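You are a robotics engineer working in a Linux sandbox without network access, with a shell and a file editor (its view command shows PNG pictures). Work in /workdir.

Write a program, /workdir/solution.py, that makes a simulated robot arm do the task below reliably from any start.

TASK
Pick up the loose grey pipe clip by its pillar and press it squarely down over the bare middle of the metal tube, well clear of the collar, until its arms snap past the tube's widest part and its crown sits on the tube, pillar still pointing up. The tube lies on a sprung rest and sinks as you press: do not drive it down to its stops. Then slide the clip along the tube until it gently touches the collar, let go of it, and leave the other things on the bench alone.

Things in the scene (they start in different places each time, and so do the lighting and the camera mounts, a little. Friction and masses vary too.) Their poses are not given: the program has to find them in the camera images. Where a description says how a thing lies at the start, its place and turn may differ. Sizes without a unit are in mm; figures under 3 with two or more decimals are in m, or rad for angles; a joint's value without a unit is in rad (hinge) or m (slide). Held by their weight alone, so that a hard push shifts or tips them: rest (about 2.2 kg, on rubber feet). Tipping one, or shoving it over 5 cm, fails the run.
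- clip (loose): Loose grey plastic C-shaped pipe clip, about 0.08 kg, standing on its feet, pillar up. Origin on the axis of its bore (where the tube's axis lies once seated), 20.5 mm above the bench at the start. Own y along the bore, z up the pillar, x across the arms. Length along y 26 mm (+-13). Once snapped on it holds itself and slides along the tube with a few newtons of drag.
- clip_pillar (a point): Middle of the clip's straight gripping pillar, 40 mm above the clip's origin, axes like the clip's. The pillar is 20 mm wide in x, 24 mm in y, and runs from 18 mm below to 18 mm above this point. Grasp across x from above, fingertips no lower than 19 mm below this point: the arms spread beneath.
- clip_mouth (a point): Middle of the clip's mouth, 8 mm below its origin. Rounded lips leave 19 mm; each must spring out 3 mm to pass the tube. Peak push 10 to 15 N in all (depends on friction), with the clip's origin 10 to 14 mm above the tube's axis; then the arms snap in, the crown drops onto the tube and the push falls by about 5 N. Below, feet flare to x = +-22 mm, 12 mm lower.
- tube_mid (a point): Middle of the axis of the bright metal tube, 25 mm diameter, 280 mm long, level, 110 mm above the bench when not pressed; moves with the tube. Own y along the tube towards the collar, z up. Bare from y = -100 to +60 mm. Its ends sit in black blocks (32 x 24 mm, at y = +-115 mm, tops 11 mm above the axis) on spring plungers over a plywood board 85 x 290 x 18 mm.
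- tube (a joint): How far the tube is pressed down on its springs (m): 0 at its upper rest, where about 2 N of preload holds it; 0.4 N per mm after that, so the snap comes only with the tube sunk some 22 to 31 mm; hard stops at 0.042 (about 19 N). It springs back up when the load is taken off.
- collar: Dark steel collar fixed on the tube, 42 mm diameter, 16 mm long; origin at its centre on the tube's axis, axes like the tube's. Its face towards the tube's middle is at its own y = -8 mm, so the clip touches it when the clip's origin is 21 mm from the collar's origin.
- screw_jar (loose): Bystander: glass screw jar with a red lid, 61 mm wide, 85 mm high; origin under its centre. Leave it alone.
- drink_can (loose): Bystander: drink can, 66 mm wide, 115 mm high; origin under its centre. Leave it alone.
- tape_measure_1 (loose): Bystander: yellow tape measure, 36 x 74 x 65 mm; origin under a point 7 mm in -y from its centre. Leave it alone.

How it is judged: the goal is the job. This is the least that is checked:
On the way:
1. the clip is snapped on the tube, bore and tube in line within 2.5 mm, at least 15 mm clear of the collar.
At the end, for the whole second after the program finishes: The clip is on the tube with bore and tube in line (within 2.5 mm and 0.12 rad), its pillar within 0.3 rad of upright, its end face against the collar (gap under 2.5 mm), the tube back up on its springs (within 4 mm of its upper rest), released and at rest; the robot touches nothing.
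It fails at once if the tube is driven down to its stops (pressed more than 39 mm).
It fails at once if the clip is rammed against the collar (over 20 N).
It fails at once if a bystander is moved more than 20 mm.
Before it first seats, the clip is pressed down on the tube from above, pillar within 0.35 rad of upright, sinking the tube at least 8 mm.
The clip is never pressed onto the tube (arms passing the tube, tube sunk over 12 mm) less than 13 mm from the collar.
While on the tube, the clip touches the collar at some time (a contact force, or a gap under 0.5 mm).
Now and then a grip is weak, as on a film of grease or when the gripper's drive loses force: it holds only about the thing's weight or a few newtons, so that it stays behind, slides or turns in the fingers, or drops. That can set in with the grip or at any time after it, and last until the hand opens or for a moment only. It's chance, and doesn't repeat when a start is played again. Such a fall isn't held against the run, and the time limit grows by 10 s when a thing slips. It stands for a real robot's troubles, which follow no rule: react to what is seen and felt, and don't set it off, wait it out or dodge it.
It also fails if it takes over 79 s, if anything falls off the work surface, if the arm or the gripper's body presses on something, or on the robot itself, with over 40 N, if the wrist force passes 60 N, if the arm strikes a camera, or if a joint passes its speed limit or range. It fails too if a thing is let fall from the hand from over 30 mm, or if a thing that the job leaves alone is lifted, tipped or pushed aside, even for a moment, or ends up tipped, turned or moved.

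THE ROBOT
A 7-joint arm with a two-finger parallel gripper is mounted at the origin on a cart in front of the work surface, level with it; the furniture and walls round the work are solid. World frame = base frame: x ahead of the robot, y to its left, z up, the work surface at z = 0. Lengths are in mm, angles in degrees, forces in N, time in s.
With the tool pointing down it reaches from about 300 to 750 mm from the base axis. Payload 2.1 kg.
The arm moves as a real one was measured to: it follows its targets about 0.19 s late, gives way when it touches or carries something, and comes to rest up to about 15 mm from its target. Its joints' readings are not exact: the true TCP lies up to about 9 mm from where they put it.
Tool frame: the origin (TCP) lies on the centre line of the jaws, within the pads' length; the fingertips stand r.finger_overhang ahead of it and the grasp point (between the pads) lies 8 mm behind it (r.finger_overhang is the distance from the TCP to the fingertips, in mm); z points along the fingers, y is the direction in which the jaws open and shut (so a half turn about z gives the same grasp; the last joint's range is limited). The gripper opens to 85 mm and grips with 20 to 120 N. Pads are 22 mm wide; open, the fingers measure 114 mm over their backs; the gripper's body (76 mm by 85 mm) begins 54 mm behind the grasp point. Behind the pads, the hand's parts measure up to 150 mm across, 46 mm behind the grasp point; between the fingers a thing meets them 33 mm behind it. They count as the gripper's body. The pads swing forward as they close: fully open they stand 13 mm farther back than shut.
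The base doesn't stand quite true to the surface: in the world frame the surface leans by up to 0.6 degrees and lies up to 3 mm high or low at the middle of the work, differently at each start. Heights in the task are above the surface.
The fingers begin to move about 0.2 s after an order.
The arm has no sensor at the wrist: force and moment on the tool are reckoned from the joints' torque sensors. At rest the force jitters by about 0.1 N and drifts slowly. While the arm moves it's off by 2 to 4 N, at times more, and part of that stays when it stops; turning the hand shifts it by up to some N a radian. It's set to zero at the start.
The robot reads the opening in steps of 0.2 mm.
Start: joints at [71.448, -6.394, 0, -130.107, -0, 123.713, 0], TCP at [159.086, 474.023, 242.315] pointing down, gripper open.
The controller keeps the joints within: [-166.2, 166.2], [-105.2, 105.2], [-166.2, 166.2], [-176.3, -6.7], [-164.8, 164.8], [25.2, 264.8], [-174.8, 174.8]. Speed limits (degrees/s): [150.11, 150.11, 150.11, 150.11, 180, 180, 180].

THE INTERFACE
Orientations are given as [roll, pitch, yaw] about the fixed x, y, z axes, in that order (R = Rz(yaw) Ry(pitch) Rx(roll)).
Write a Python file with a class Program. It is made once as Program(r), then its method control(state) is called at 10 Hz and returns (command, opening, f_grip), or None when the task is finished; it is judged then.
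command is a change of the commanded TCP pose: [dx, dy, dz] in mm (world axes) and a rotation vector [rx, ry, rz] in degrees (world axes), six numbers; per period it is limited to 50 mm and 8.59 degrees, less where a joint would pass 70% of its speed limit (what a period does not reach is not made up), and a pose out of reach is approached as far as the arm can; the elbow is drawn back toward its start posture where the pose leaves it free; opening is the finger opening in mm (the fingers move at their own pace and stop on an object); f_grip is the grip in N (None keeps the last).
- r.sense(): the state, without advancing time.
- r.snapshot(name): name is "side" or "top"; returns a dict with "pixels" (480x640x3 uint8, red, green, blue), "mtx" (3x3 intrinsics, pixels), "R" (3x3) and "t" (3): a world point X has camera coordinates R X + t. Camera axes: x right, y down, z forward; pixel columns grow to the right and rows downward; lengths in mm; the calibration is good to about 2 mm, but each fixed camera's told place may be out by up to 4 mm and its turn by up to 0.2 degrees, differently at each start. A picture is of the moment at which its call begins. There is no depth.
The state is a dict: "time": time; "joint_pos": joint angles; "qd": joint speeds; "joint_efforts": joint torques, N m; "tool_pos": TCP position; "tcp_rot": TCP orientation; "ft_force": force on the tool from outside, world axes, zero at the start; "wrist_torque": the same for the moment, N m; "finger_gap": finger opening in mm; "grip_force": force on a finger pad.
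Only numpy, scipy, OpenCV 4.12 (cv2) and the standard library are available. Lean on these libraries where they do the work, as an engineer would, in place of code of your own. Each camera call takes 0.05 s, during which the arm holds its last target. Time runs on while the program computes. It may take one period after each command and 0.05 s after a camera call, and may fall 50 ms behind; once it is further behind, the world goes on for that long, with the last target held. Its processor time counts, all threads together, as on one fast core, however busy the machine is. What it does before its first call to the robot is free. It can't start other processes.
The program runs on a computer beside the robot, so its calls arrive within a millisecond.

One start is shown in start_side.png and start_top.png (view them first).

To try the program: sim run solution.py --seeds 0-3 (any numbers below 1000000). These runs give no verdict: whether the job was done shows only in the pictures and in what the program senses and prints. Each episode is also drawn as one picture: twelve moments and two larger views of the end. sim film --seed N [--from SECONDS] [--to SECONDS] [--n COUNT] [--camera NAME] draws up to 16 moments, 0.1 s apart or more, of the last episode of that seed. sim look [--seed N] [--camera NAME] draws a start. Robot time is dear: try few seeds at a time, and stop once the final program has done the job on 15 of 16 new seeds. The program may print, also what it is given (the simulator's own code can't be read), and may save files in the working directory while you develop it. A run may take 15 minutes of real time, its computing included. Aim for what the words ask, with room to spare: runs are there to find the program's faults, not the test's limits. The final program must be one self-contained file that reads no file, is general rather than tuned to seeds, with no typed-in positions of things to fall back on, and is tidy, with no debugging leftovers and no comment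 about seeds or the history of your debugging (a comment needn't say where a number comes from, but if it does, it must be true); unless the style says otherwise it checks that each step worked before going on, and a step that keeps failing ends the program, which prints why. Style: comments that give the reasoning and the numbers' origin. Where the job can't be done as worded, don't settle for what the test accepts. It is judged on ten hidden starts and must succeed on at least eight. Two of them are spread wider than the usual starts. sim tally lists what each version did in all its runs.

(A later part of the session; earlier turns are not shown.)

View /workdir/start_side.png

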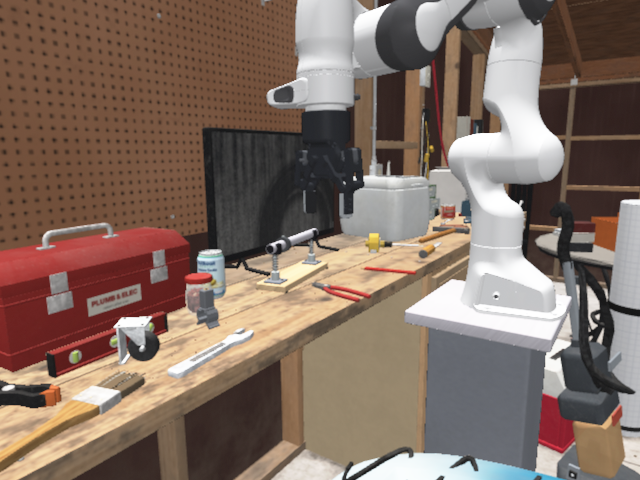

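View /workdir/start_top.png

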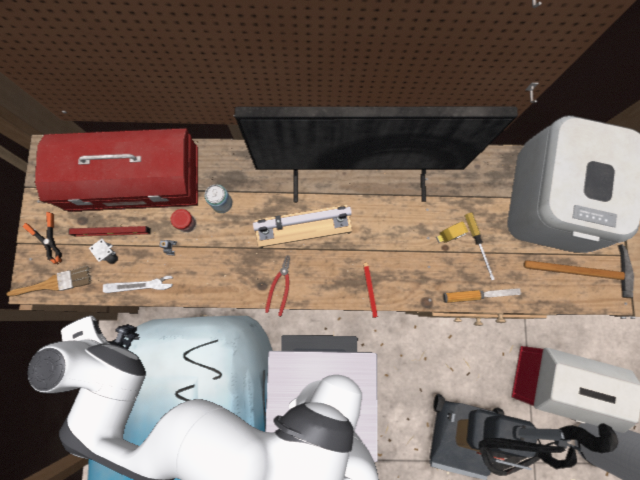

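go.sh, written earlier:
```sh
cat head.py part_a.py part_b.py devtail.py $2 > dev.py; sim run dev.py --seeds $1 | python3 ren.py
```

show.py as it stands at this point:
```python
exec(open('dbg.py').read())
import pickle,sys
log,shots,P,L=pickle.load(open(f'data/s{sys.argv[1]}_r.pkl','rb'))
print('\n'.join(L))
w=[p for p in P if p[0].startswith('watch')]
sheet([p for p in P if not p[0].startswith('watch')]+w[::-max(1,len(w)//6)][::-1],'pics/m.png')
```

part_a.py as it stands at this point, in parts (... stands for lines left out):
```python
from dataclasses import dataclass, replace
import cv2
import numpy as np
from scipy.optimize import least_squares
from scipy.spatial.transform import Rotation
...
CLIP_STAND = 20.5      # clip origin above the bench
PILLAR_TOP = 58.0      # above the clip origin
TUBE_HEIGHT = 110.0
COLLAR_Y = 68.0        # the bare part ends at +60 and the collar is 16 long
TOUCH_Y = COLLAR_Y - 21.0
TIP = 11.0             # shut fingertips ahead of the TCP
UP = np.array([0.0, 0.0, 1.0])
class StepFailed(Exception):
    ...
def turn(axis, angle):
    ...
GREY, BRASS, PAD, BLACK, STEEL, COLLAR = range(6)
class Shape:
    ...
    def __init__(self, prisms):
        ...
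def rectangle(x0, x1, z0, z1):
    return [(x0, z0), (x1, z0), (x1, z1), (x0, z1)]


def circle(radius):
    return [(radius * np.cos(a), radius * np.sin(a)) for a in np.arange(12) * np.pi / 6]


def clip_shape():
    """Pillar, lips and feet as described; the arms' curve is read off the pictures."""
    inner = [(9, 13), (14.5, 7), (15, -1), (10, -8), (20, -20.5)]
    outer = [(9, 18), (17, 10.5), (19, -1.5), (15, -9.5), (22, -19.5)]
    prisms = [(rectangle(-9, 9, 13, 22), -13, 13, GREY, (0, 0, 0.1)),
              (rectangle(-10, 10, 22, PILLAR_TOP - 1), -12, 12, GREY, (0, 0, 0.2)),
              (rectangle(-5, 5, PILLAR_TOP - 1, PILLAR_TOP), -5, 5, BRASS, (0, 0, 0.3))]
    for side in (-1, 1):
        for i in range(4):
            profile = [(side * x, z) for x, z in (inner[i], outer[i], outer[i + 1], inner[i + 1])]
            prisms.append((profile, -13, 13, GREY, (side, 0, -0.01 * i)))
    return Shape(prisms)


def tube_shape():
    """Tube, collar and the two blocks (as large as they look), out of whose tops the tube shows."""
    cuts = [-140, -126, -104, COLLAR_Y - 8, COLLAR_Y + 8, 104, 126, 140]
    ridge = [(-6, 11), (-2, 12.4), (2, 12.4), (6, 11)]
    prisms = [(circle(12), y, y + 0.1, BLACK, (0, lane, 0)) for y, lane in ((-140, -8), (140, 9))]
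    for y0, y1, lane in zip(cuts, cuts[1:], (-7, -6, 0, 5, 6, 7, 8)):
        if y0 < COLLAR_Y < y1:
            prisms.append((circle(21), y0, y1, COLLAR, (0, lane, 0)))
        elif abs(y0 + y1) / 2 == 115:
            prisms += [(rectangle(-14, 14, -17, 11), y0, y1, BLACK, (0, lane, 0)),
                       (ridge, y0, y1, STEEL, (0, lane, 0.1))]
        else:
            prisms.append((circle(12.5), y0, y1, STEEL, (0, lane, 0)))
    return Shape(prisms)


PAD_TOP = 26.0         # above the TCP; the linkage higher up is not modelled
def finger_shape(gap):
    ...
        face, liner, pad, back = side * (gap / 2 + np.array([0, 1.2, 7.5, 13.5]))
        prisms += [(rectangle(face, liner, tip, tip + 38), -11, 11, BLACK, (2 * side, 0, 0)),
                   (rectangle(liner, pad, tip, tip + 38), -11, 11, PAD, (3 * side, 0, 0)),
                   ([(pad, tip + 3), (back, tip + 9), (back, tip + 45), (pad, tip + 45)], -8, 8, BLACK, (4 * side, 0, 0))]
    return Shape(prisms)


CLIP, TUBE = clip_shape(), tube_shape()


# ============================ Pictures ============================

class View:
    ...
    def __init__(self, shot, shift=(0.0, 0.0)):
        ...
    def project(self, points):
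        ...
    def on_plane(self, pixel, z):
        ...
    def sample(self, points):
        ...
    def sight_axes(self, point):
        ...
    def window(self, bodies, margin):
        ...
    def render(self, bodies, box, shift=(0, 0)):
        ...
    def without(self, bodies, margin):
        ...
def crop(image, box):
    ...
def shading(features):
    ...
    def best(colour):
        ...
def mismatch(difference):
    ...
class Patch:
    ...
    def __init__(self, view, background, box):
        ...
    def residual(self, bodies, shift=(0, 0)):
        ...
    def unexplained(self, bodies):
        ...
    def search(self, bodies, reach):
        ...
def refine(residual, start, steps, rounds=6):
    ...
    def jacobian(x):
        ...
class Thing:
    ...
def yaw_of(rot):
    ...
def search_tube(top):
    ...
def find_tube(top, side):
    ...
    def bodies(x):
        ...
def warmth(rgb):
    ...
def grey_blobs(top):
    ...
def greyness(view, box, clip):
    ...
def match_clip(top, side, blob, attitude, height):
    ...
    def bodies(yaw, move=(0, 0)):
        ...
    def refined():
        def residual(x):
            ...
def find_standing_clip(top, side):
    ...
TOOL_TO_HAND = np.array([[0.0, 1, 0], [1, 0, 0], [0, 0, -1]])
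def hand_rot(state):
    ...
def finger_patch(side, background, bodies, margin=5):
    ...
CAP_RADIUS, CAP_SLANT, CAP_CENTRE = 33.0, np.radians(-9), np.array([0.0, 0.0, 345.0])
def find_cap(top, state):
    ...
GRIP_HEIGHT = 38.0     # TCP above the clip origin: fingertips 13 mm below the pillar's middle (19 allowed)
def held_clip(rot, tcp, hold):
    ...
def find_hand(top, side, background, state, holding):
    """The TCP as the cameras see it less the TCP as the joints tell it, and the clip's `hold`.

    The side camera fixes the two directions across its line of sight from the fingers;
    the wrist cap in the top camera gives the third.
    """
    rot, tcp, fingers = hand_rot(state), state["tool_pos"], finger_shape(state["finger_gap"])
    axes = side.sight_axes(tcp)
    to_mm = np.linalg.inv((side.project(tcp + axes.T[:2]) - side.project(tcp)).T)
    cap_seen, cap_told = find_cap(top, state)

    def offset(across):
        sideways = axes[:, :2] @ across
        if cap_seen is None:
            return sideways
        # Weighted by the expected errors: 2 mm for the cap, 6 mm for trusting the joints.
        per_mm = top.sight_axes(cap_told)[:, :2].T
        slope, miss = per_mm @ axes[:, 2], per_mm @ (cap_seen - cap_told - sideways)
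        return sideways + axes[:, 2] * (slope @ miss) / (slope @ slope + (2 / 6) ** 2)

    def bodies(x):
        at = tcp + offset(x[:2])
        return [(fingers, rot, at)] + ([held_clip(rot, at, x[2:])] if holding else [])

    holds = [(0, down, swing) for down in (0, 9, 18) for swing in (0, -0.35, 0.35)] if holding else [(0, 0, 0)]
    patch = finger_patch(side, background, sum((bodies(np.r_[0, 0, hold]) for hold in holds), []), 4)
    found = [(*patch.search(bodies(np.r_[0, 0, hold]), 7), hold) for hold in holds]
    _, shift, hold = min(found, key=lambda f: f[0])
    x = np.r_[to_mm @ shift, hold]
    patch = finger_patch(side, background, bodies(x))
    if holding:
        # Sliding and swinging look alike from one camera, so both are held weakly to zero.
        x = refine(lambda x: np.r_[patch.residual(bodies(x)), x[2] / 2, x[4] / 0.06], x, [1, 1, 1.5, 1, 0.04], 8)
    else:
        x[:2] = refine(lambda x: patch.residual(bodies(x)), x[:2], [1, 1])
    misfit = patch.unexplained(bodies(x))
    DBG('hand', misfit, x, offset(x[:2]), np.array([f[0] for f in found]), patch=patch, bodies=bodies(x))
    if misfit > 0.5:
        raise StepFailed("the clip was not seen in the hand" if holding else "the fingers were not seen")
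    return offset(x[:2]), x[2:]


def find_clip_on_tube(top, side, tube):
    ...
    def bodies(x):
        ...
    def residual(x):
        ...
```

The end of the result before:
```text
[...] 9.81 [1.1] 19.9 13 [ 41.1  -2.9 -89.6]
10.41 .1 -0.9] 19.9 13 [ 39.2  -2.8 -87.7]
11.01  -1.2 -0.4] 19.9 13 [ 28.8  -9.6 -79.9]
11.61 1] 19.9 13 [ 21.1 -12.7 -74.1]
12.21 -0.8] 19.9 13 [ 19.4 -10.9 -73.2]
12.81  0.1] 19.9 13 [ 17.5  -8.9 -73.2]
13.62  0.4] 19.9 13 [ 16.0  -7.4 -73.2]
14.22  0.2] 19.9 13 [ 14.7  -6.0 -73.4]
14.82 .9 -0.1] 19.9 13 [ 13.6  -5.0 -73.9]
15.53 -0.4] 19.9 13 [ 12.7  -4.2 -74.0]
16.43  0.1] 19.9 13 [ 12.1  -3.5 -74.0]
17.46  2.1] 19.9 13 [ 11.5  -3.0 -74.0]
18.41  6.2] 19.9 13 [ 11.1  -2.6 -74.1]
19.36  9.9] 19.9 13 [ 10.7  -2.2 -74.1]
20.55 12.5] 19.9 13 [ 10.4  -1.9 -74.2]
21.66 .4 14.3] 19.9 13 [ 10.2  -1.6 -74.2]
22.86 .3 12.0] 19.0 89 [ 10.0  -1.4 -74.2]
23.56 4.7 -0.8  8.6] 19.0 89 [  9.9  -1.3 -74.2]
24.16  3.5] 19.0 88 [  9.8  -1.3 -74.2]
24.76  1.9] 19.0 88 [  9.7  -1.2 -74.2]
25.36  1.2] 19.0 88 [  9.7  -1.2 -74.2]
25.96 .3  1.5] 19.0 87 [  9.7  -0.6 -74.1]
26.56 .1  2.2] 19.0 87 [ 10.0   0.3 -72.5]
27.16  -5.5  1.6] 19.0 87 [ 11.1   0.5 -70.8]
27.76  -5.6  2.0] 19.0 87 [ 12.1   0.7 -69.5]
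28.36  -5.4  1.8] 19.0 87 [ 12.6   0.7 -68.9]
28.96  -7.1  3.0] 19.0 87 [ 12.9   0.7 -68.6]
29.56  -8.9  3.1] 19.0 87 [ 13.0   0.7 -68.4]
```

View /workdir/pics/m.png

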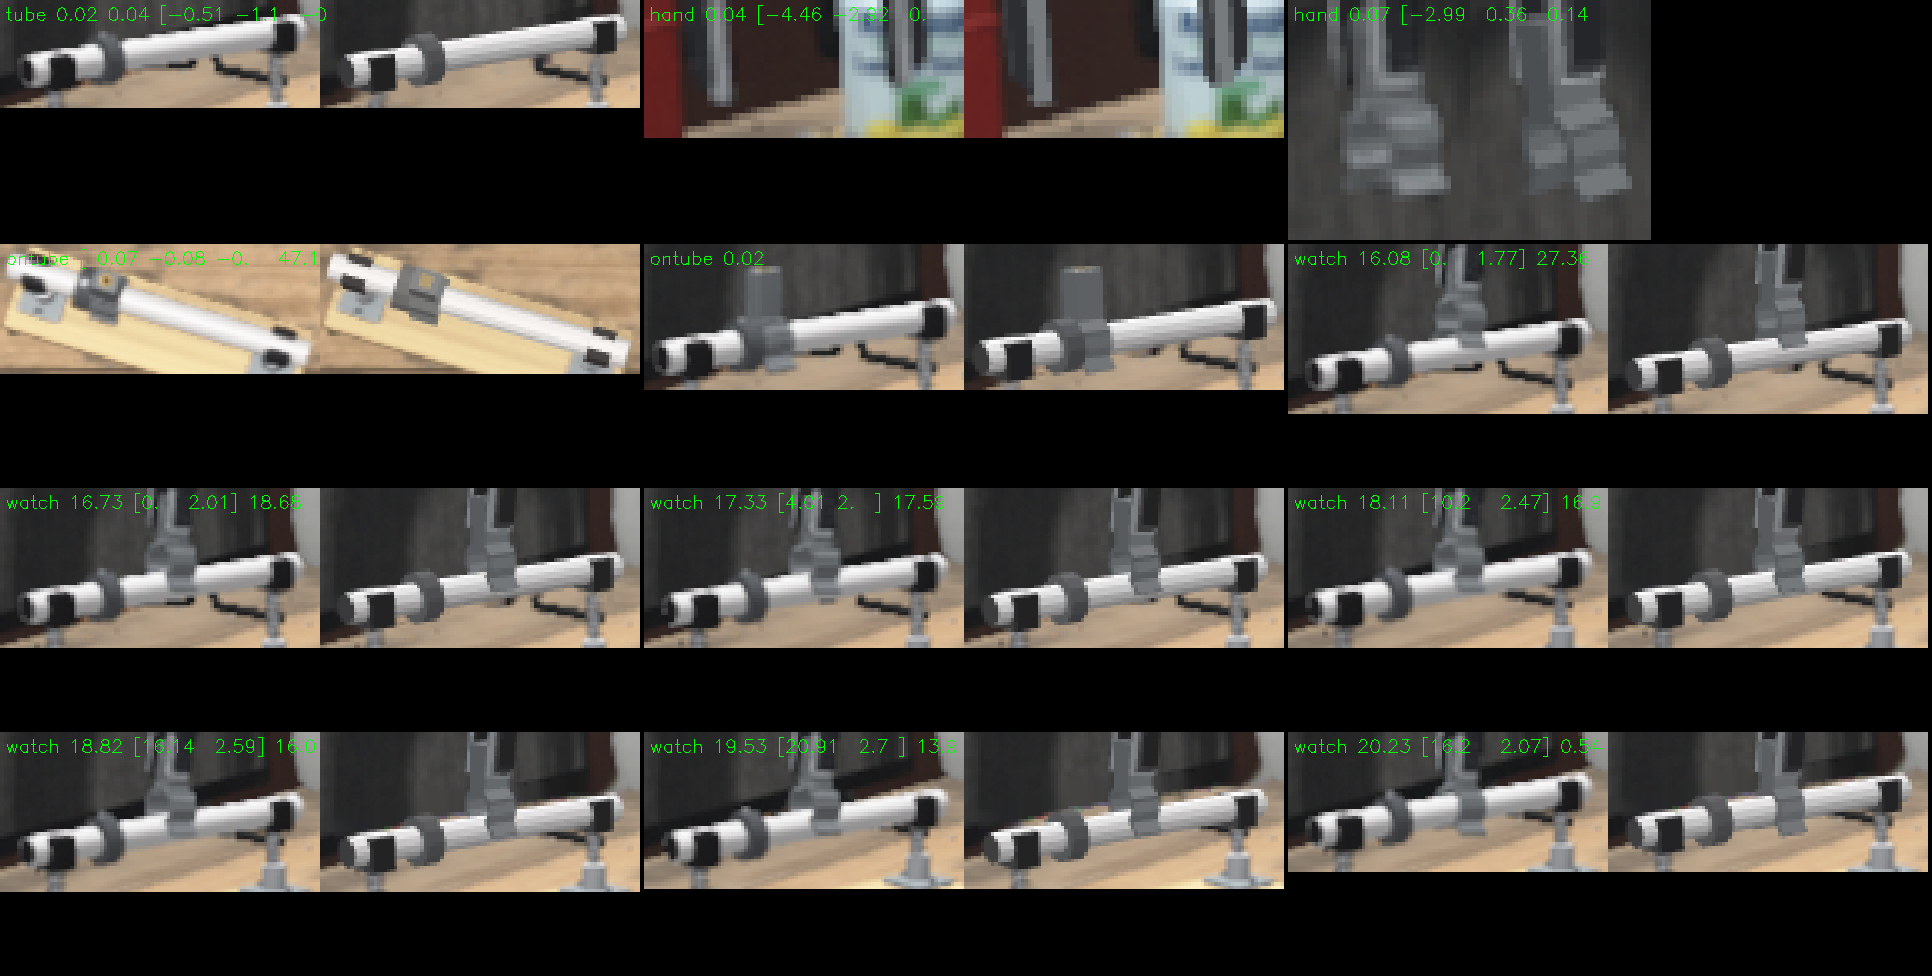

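```bash
cd /workdir; cat > t5.py <<'E'
exec(open('head.py').read()+open('part_a.py').read()); exec(open('dbg.py').read())
import pickle,sys
D=DBG
def case(s):
    global DBG
    log,shots,P,L=pickle.load(open(f'data/s{s}_r.pkl','rb'))
    DBG=lambda *a,**k:None
    T,S=View(shots[0][1]),View(shots[1][1]); tube=find_tube(T,S); DBG=D
    return View(shots[5][1]),View(shots[4][1],tube.shift),S.rgb,shots[5][2]
if __name__=='__main__':
  for s in map(int,sys.argv[1:]):
    find_hand(*case(s),True)
  sheet([(n,np.clip(im*1.8,0,255).astype(np.uint8)) for n,im in PICS],'pics/m.png',3,640,330)
E
python3 t5.py 0 1 2 3 4 5 11
```

View /workdir/pics/m.png

```text
    cap [-1.24  3.12] 32.98 0.26
    hand 0.07 [-2.99  0.36  0.14  2.7   0.14] [2.58 1.54 0.33] [0.26 0.47 0.27 0.26 0.46 0.29 0.31 0.49 0.35]
    cap [-6.32 -4.32] 32.89 0.15
    hand 0.02 [-2.96  1.66  4.07  1.89 -0.04] [-1.42  7.49  2.46] [0.05 0.21 0.14 0.13 0.26 0.22 0.21 0.3  0.28]
    cap [-2.36  3.03] 33.2 0.5
    hand 0.02 [-5.56  4.78 -3.07  5.09  0.06] [4.29 3.62 4.88] [0.07 0.22 0.24 0.09 0.23 0.26 0.19 0.26 0.29]
    cap [-0.74  0.43] 33.07 0.19
    hand 0.03 [-0.3   6.56  2.66  5.29 -0.03] [-0.73  1.61  6.76] [0.09 0.21 0.21 0.11 0.24 0.21 0.16 0.26 0.25]
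    cap [-4.69 -5.16] 33.1 0.34
    hand 0.04 [-2.1  -1.78 -5.8   3.82  0.02] [-1.38  5.68 -1.2 ] [0.17 0.24 0.29 0.18 0.24 0.3  0.29 0.31 0.37]
    cap [-2.39 -1.07] 33.29 0.48
    hand 0.07 [-0.08  1.59 -4.29  0.15  0.01] [-1.48  2.04  1.88] [0.2  0.31 0.39 0.21 0.36 0.39 0.27 0.39 0.43]
    cap [ 0.3  -5.78] 32.94 0.3
    hand 0.01 [ 4.68  5.06 -2.91  1.62  0.03] [-6.22  0.9   5.44] [0.06 0.19 0.2  0.12 0.2  0.22 0.2  0.25 0.24]
```

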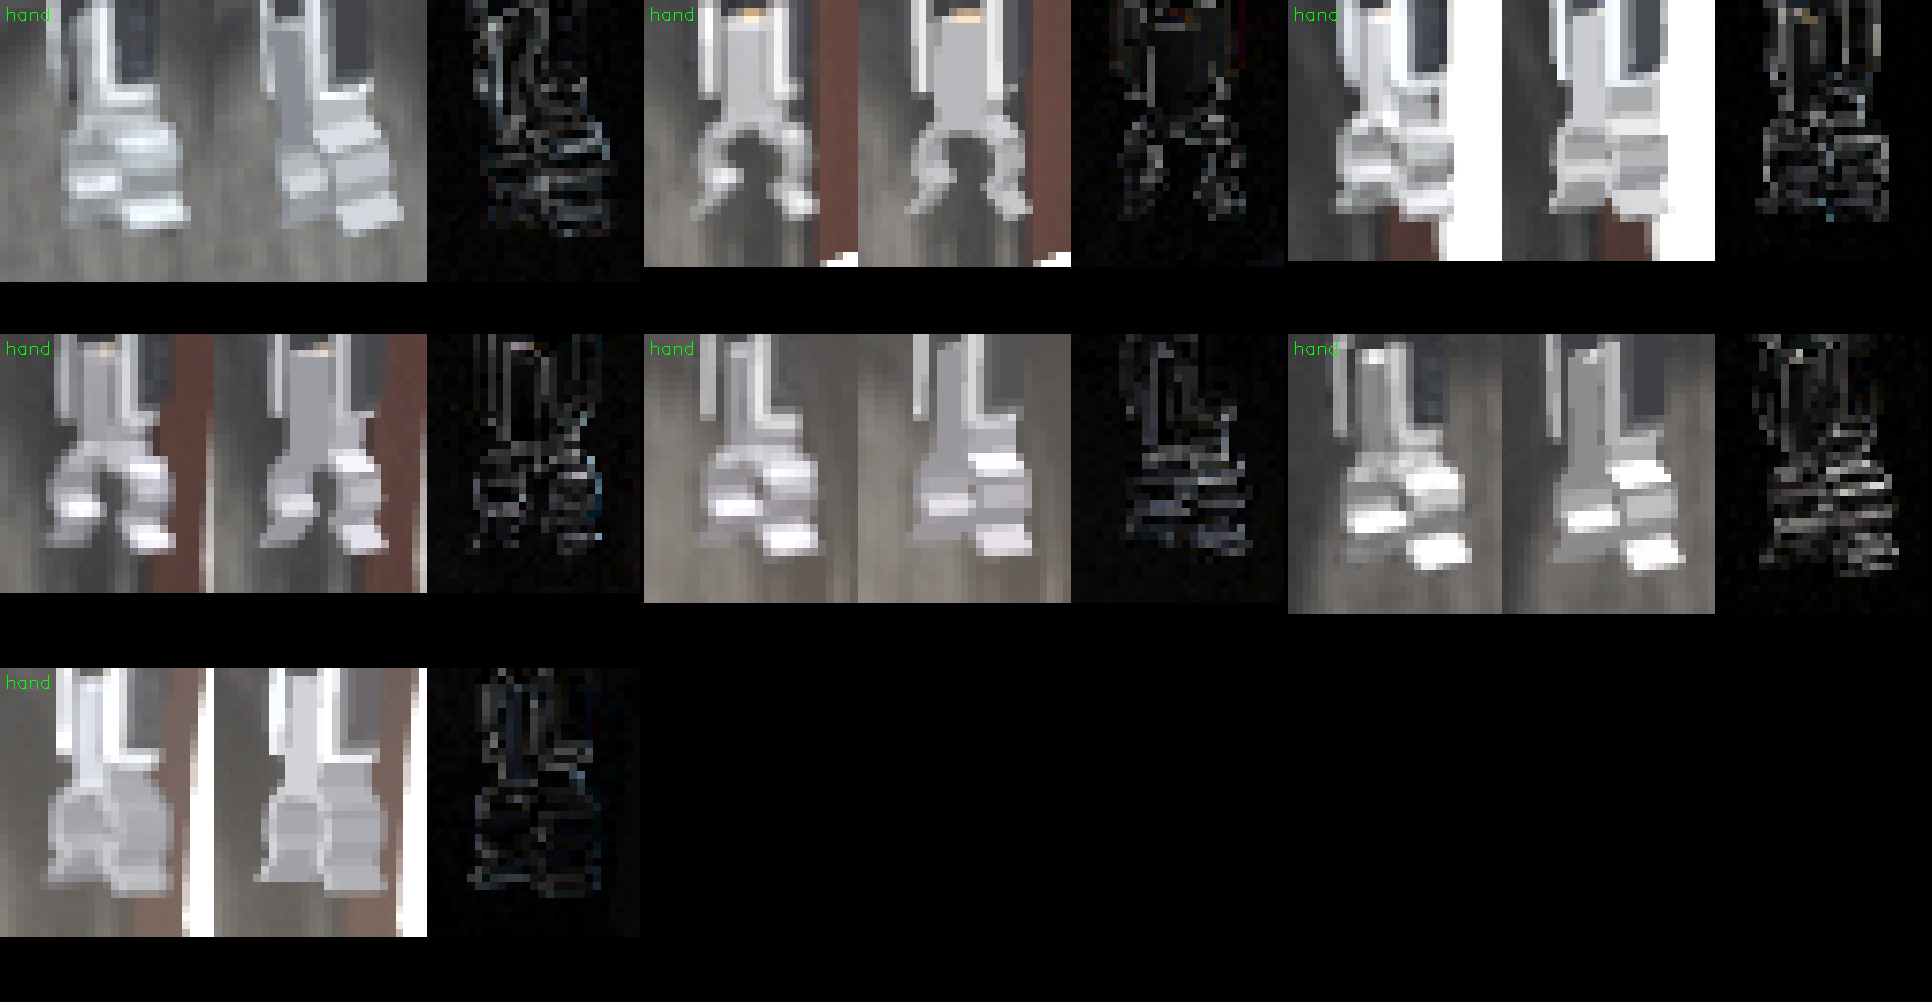

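```bash
cd /workdir; sed -i 's|x\[2\] / 2, x\[4\] / 0.06\], x, \[1, 1, 1.5, 1, 0.04\], 8)|x[2] / 10, x[4] / 0.08], x, [1, 1, 1.5, 1, 0.04], 10)|' part_a.py
cat > t6.py <<'E'
exec(open('t5.py').read().split("if __name__")[0])
src=open('part_a.py').read(); f=src[src.index('def clip_shape'):src.index('def tube_shape')]
f=f.replace('clip_shape()','cs(inner,outer)'); f='\n'.join(l for l in f.split('\n') if not l.startswith(('    inner =','    outer =')))
exec(f)
C=[case(s) for s in(0,1,2,3,4,5,11)]
p=np.array([(9, 13), (14.5, 7), (15, -1), (10, -8), (20, -20.5),(9, 18), (17, 10.5), (19, -1.5), (15, -9.5), (22, -19.5)],float); p0=p.copy()
for it in range(3):
    fits=[]
    def DBG(*a,patch=None,bodies=None):
        if patch: fits.append((patch,bodies)); D(*a[:4],patch=patch,bodies=bodies)
    PICS.clear()
    for c in C: find_hand(*c,True)
    if it==2: break
    def res(x):
        q=x.reshape(-1,2); sh=cs(q[:5],q[5:])
        return np.concatenate([P.residual([b[0],(sh,)+b[1][1:]]) for P,b in fits]+[(x-p0.ravel())/1.5])
    p=refine(res,p.ravel(),[.8]*20,8).reshape(-1,2); print(p.round(1).tolist()); CLIP=cs(p[:5],p[5:])
sheet([(n,np.clip(im*1.8,0,255).astype(np.uint8)) for n,im in PICS],'pics/m.png',3,640,330)
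E
python3 t6.py
```

View /workdir/pics/m.png

```text
    hand 0.07 [-2.95  0.64  0.14  2.97  0.14] [2.52 1.55 0.62]
    hand 0.01 [-2.95  1.2   4.49  1.5  -0.05] [-1.38  7.4   1.98]
    hand 0.02 [-5.56  4.94 -3.17  5.27  0.06] [4.26 3.65 5.05]
    hand 0.03 [-0.34  6.63  3.    5.37 -0.03] [-0.71  1.65  6.84]
    hand 0.04 [-2.03 -1.86 -6.2   3.62  0.03] [-1.43  5.62 -1.27]
    hand 0.06 [-0.12  2.05 -4.73  0.67  0.01] [-1.47  2.1   2.36]
    hand 0.01 [ 4.69  4.91 -2.42  1.51  0.02] [-6.21  0.87  5.29]
[[8.7, 11.6], [14.8, 7.2], [17.1, -1.6], [10.5, -8.6], [20.2, -20.7], [13.3, 15.7], [18.6, 8.0], [19.3, 0.2], [14.6, -9.3], [22.5, -18.7]]
    hand 0.12 [ 6.31  6.25 -4.37  7.01 -0.  ] [-5.65 -3.    6.39]
    hand 0.01 [-2.95  1.23  4.36  1.47 -0.04] [-1.38  7.41  2.02]
    hand 0.01 [-5.63  4.89 -2.91  5.07  0.04] [4.34 3.68 5.  ]
    hand 0.02 [-0.29  7.56  3.14  6.23 -0.04] [-0.86  1.79  7.79]
    hand 0.02 [-2.12 -1.28 -5.5   4.25  0.01] [-1.43  5.79 -0.67]
    hand 0.02 [-0.09  2.05 -4.23  0.38  0.01] [-1.5   2.08  2.35]
    hand 0.01 [ 4.66  4.95 -2.33  1.54  0.02] [-6.19  0.89  5.33]
[[9.4, 11.6], [14.7, 7.1], [17.0, -1.8], [10.4, -8.7], [20.1, -20.6], [13.2, 15.6], [18.5, 7.9], [19.3, 0.2], [14.7, -9.4], [22.4, -18.9]]
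    hand 0.11 [ 6.22  6.13 -3.82  6.75 -0.01] [-5.56 -2.96  6.27]
    hand 0.01 [-2.96  1.3   4.34  1.46 -0.04] [-1.38  7.42  2.08]
    hand 0.01 [-5.59  5.14 -3.39  5.26  0.05] [4.27 3.72 5.26]
    hand 0.02 [-0.3   6.91  3.16  5.54 -0.04] [-0.77  1.68  7.12]
    hand 0.02 [-2.03 -1.42 -5.84  4.04  0.02] [-1.49  5.72 -0.82]
    hand 0.02 [-0.09  2.06 -4.19  0.38  0.  ] [-1.5   2.09  2.36]
    hand 0.01 [ 4.7   5.04 -2.81  1.55  0.03] [-6.23  0.89  5.42]
```

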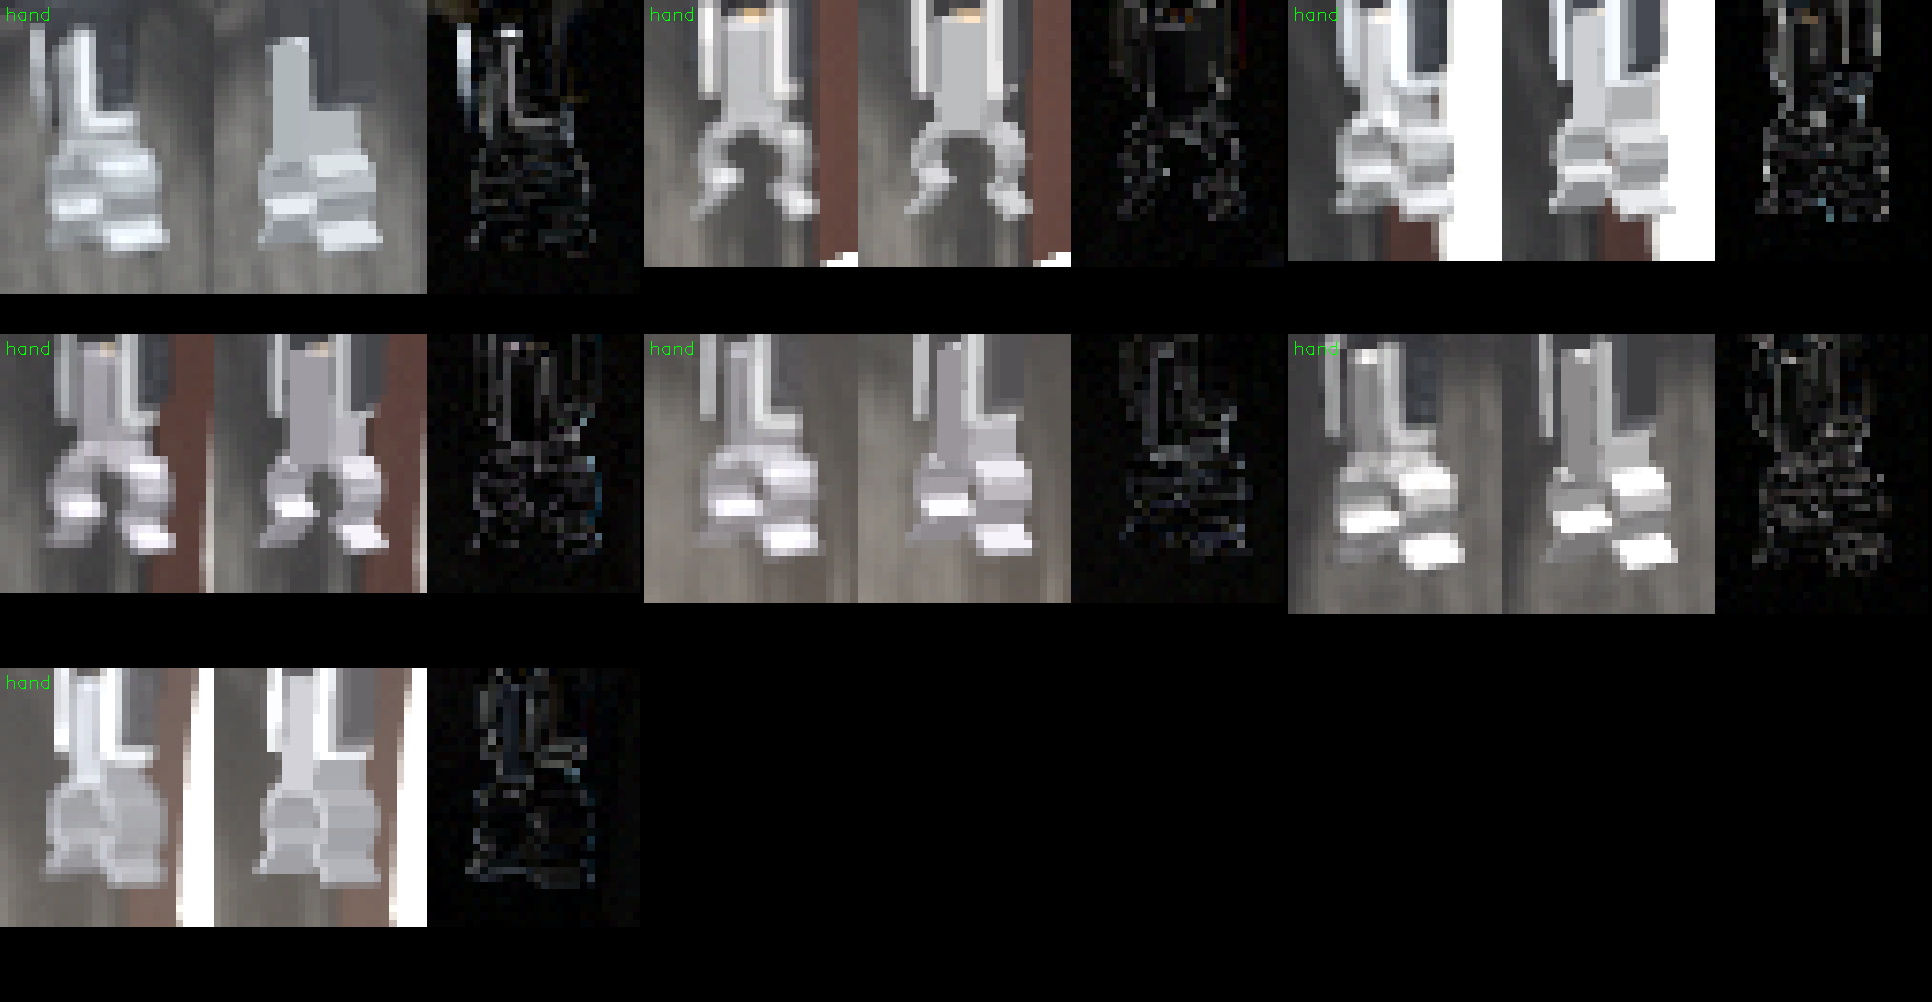

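```bash
cd /workdir; python3 - <<'E'
s=open('part_a.py').read()
s=s.replace("inner = [(9, 13), (14.5, 7), (15, -1), (10, -8), (20, -20.5)]","inner = [(9, 12), (14.7, 7), (16.5, -1.8), (10.3, -8.6), (20, -20.5)]")
s=s.replace("outer = [(9, 18), (17, 10.5), (19, -1.5), (15, -9.5), (22, -19.5)]","outer = [(12.5, 16), (18.5, 8), (19.3, 0), (14.7, -9.4), (22.3, -19)]")
s=s.replace("the arms' curve is read off the pictures","the arms' curve is fitted to pictures")
s=s.replace("rectangle(-9, 9, 13, 22), -13, 13","rectangle(-10.5, 10.5, 12.5, 20), -13, 13").replace("rectangle(-10, 10, 22, PILLAR","rectangle(-10, 10, 20, PILLAR")
a=s.index("    holds = [(0, down, swing)"); b=s.index("    misfit = patch.unexplained(bodies(x))\n    DBG('hand'")
s=s[:a]+'''    holds = [(0, 0, 0)]
    if holding:
        holds = [(along, down, 0) for along in (0, -6, 6) for down in (0, 7, 14, 21)]
        holds += [(0, down, swing) for swing in (-0.5, -0.25, 0.25, 0.5) for down in (0, 10)]
    patch = finger_patch(side, background, sum((bodies(np.r_[0, 0, hold]) for hold in holds), []), 3)
    found = sorted(((*patch.search(bodies(np.r_[0, 0, hold]), 6), hold) for hold in holds), key=lambda f: f[0])
    starts = [np.r_[to_mm @ shift, hold] for _, shift, hold in found[:3]]
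    patch = finger_patch(side, background, bodies(starts[0]), 6)

    def residual(x):
        # Sliding and swinging look alike from one camera, so both are held weakly to zero.
        return np.r_[patch.residual(bodies(x)), x[2] / 10, x[3] / 50, x[4] / 0.08]

    x = min((refine(residual, x, [1, 1, 1.5, 1, 0.04]) for x in starts), key=lambda x: np.sum(residual(x) ** 2))
'''+s[b:]
s=s.replace("np.array([f[0] for f in found]), patch=patch, bodies=bodies(x))","np.array([f[0] for f in found[:3]]), patch=patch, bodies=bodies(x))")
open('part_a.py','w').write(s)
E
time python3 t5.py 0 1 2 3 4 5 11
cat > exp2.py <<'E'
def _job(self):
    clip,_=yield from self.survey()
    yield from self.grasp(clip); arm=self.arm
    print('grasp yaw',np.degrees(yaw_of(arm.rot)), 'clip',clip.pos)
    yield from arm.move(np.array([430,250,TRAVEL_Z]))
    for ps in (-45,135):
        yield from arm.move(arm.pos,turn('z',np.radians(ps-90)) if ps==-45 else arm.rot@turn('z',np.radians(90)))
        if ps==135: yield from arm.move(arm.pos,arm.rot@turn('z',np.radians(90)))
        yield from arm.settle(2.0,.6)
        print('yaw',np.degrees(yaw_of(arm.rot))); self.look_at_hand(self.tube,self.background)
_P.job=_job
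E
sed -i 's/(-45,135)/(-10,135)/;s/ps==-45/ps==-10/;s/np.radians(ps-90)/np.radians(-175)/' exp2.py; mkdir -p keep; cp data/s[0-5]_r.pkl keep/; sh go.sh 12,7,8 exp2.py
```

```text
    cap [-1.24  3.12] 32.98 0.26
    hand 0.03 [-2.63 -0.61  6.19  1.05  0.  ] [ 2.35  1.25 -0.65] [0.1  0.18 0.18]
    cap [-6.32 -4.32] 32.89 0.15
    hand 0.01 [-2.91  0.96  4.54  1.15 -0.05] [-1.38  7.34  1.74] [0.05 0.05 0.1 ]
    cap [-2.36  3.03] 33.2 0.5
    hand 0.01 [-5.54  4.63 -3.51  4.88  0.06] [4.29 3.58 4.73] [0.06 0.07 0.1 ]
    cap [-0.74  0.43] 33.07 0.19
    hand 0.02 [-0.3   5.26  2.87  3.9  -0.03] [-0.57  1.38  5.42] [0.07 0.08 0.1 ]
    cap [-4.69 -5.16] 33.1 0.34
    hand 0.02 [-1.98 -1.3  -5.75  4.16  0.02] [-1.55  5.72 -0.69] [0.08 0.11 0.15]
    cap [-2.39 -1.07] 33.29 0.48
    hand 0.03 [-0.14  2.   -4.26  0.32  0.  ] [-1.45  2.11  2.3 ] [0.12 0.14 0.15]
    cap [ 0.3  -5.78] 32.94 0.3
    hand 0.01 [ 4.69  4.88 -2.48  1.4   0.02] [-6.21  0.86  5.26] [0.06 0.09 0.09]
seed 12: ran (18.99 s, 1.29 s of it while the program computed)
  peaks (forces smoothed over 0.04 s; joint_speed as a share of its limit): {'wrist_N': 2.5, 'joint_speed': 0.44}
  printed:
    tube 0.02 0.04 [-1.98 -0.76  0.01] [-0.83 -0.95]
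    cap [-3.37  0.27] 33.16 0.31
    hand 0.03 [-1.14 -1.73  0.    0.    0.  ] [-1.23  3.   -1.05] [0.06]
    grasp err [ 0.48  0.11 -0.24] 8.3
    grip 18.84 78.73 [-1.62  0.52  0.79]
    grasp yaw -31.95738514853804 clip [441.29 308.49  20.5 ]
    yaw -175.0
    cap [-3.56 -0.38] 33.39 0.34
    hand 0.03 [ 1.05  1.05 -0.77  4.21  0.  ] [-2.84  1.73  1.47] [0.11 0.12 0.13]
    yaw 4.999999999999983
    cap [-3.3 -0.8] 33.15 0.28
    hand 0.03 [ 0.81  1.14 -2.08  4.14  0.02] [-2.54  1.74  1.53] [0.1  0.12 0.16]
    KEY 133334 t 17.2
seed 7: ran (21.27 s, 1.57 s of it while the program computed)
  peaks (forces smoothed over 0.04 s; joint_speed as a share of its limit): {'wrist_N': 2.37, 'joint_speed': 0.48}
  printed:
    tube 0.02 0.05 [-2.48  0.16 -0.02] [-1.1   0.06]
    cap [-3.3  -3.59] 33.02 0.2
    hand 0.05 [ 2.47 -4.49  0.    0.    0.  ] [-4.56  1.   -3.68] [0.07]
    grasp err [1.05 0.72 0.28] 9.37
    grip 18.84 78.73 [-1.15 -0.17  1.51]
    grasp yaw 29.083090181672052 clip [435.74 351.42  20.5 ]
    yaw -175.0
    cap [-3.34 -4.16] 33.25 0.24
    hand 0.02 [ 3.16  1.05 -4.69  3.11 -0.03] [-4.76  0.6   1.47] [0.08 0.1  0.1 ]
    yaw 4.999999999999988
    cap [-3.24 -4.06] 33.25 0.23
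    hand 0.02 [ 2.87  1.44 -6.06  3.51  0.  ] [-4.46  0.7   1.85] [0.07 0.09 0.15]
    KEY 289963 t 19.4333
seed 8: ran (21.26 s, 1.56 s of it while the program computed)
  peaks (forces smoothed over 0.04 s; joint_speed as a share of its limit): {'wrist_N': 2.53, 'joint_speed': 0.52}
  printed:
    tube 0.04 0.03 [-2.77 -1.4   0.03] [ 0.08 -0.33]
    cap [-0.5  -1.45] 33.26 0.26
    hand 0.05 [3.48 0.49 0.   0.   0.  ] [-2.98 -1.87  0.66] [0.13]
    grasp err [ 1.49  1.12 -0.54] 9.38
    grip 18.84 78.24 [2.87 0.12 1.49]
    grasp yaw 37.060861328970525 clip [412.83 337.09  20.5 ]
    yaw -175.0
    cap [-0.61 -1.75] 33.36 0.32
    hand 0.02 [ 3.92  3.56 -4.48  2.65 -0.01] [-3.42 -2.01  3.67] [0.07 0.09 0.1 ]
    yaw 5.000000000000031
    cap [-0.55 -1.68] 33.34 0.33
    hand 0.02 [ 3.85  3.76 -5.83  2.98  0.02] [-3.33 -2.01  3.86] [0.1  0.11 0.12]
    KEY 2248655 t 19.4333
seed 7 drawn, picture: /workdir/pics/film_29_7.png
seed 8 drawn, picture: /workdir/pics/film_29_8.png
seed 12 drawn, picture: /workdir/pics/film_29_12.png
3 run

real	0m10.894s
user	0m34.698s
sys	0m0.668s
```

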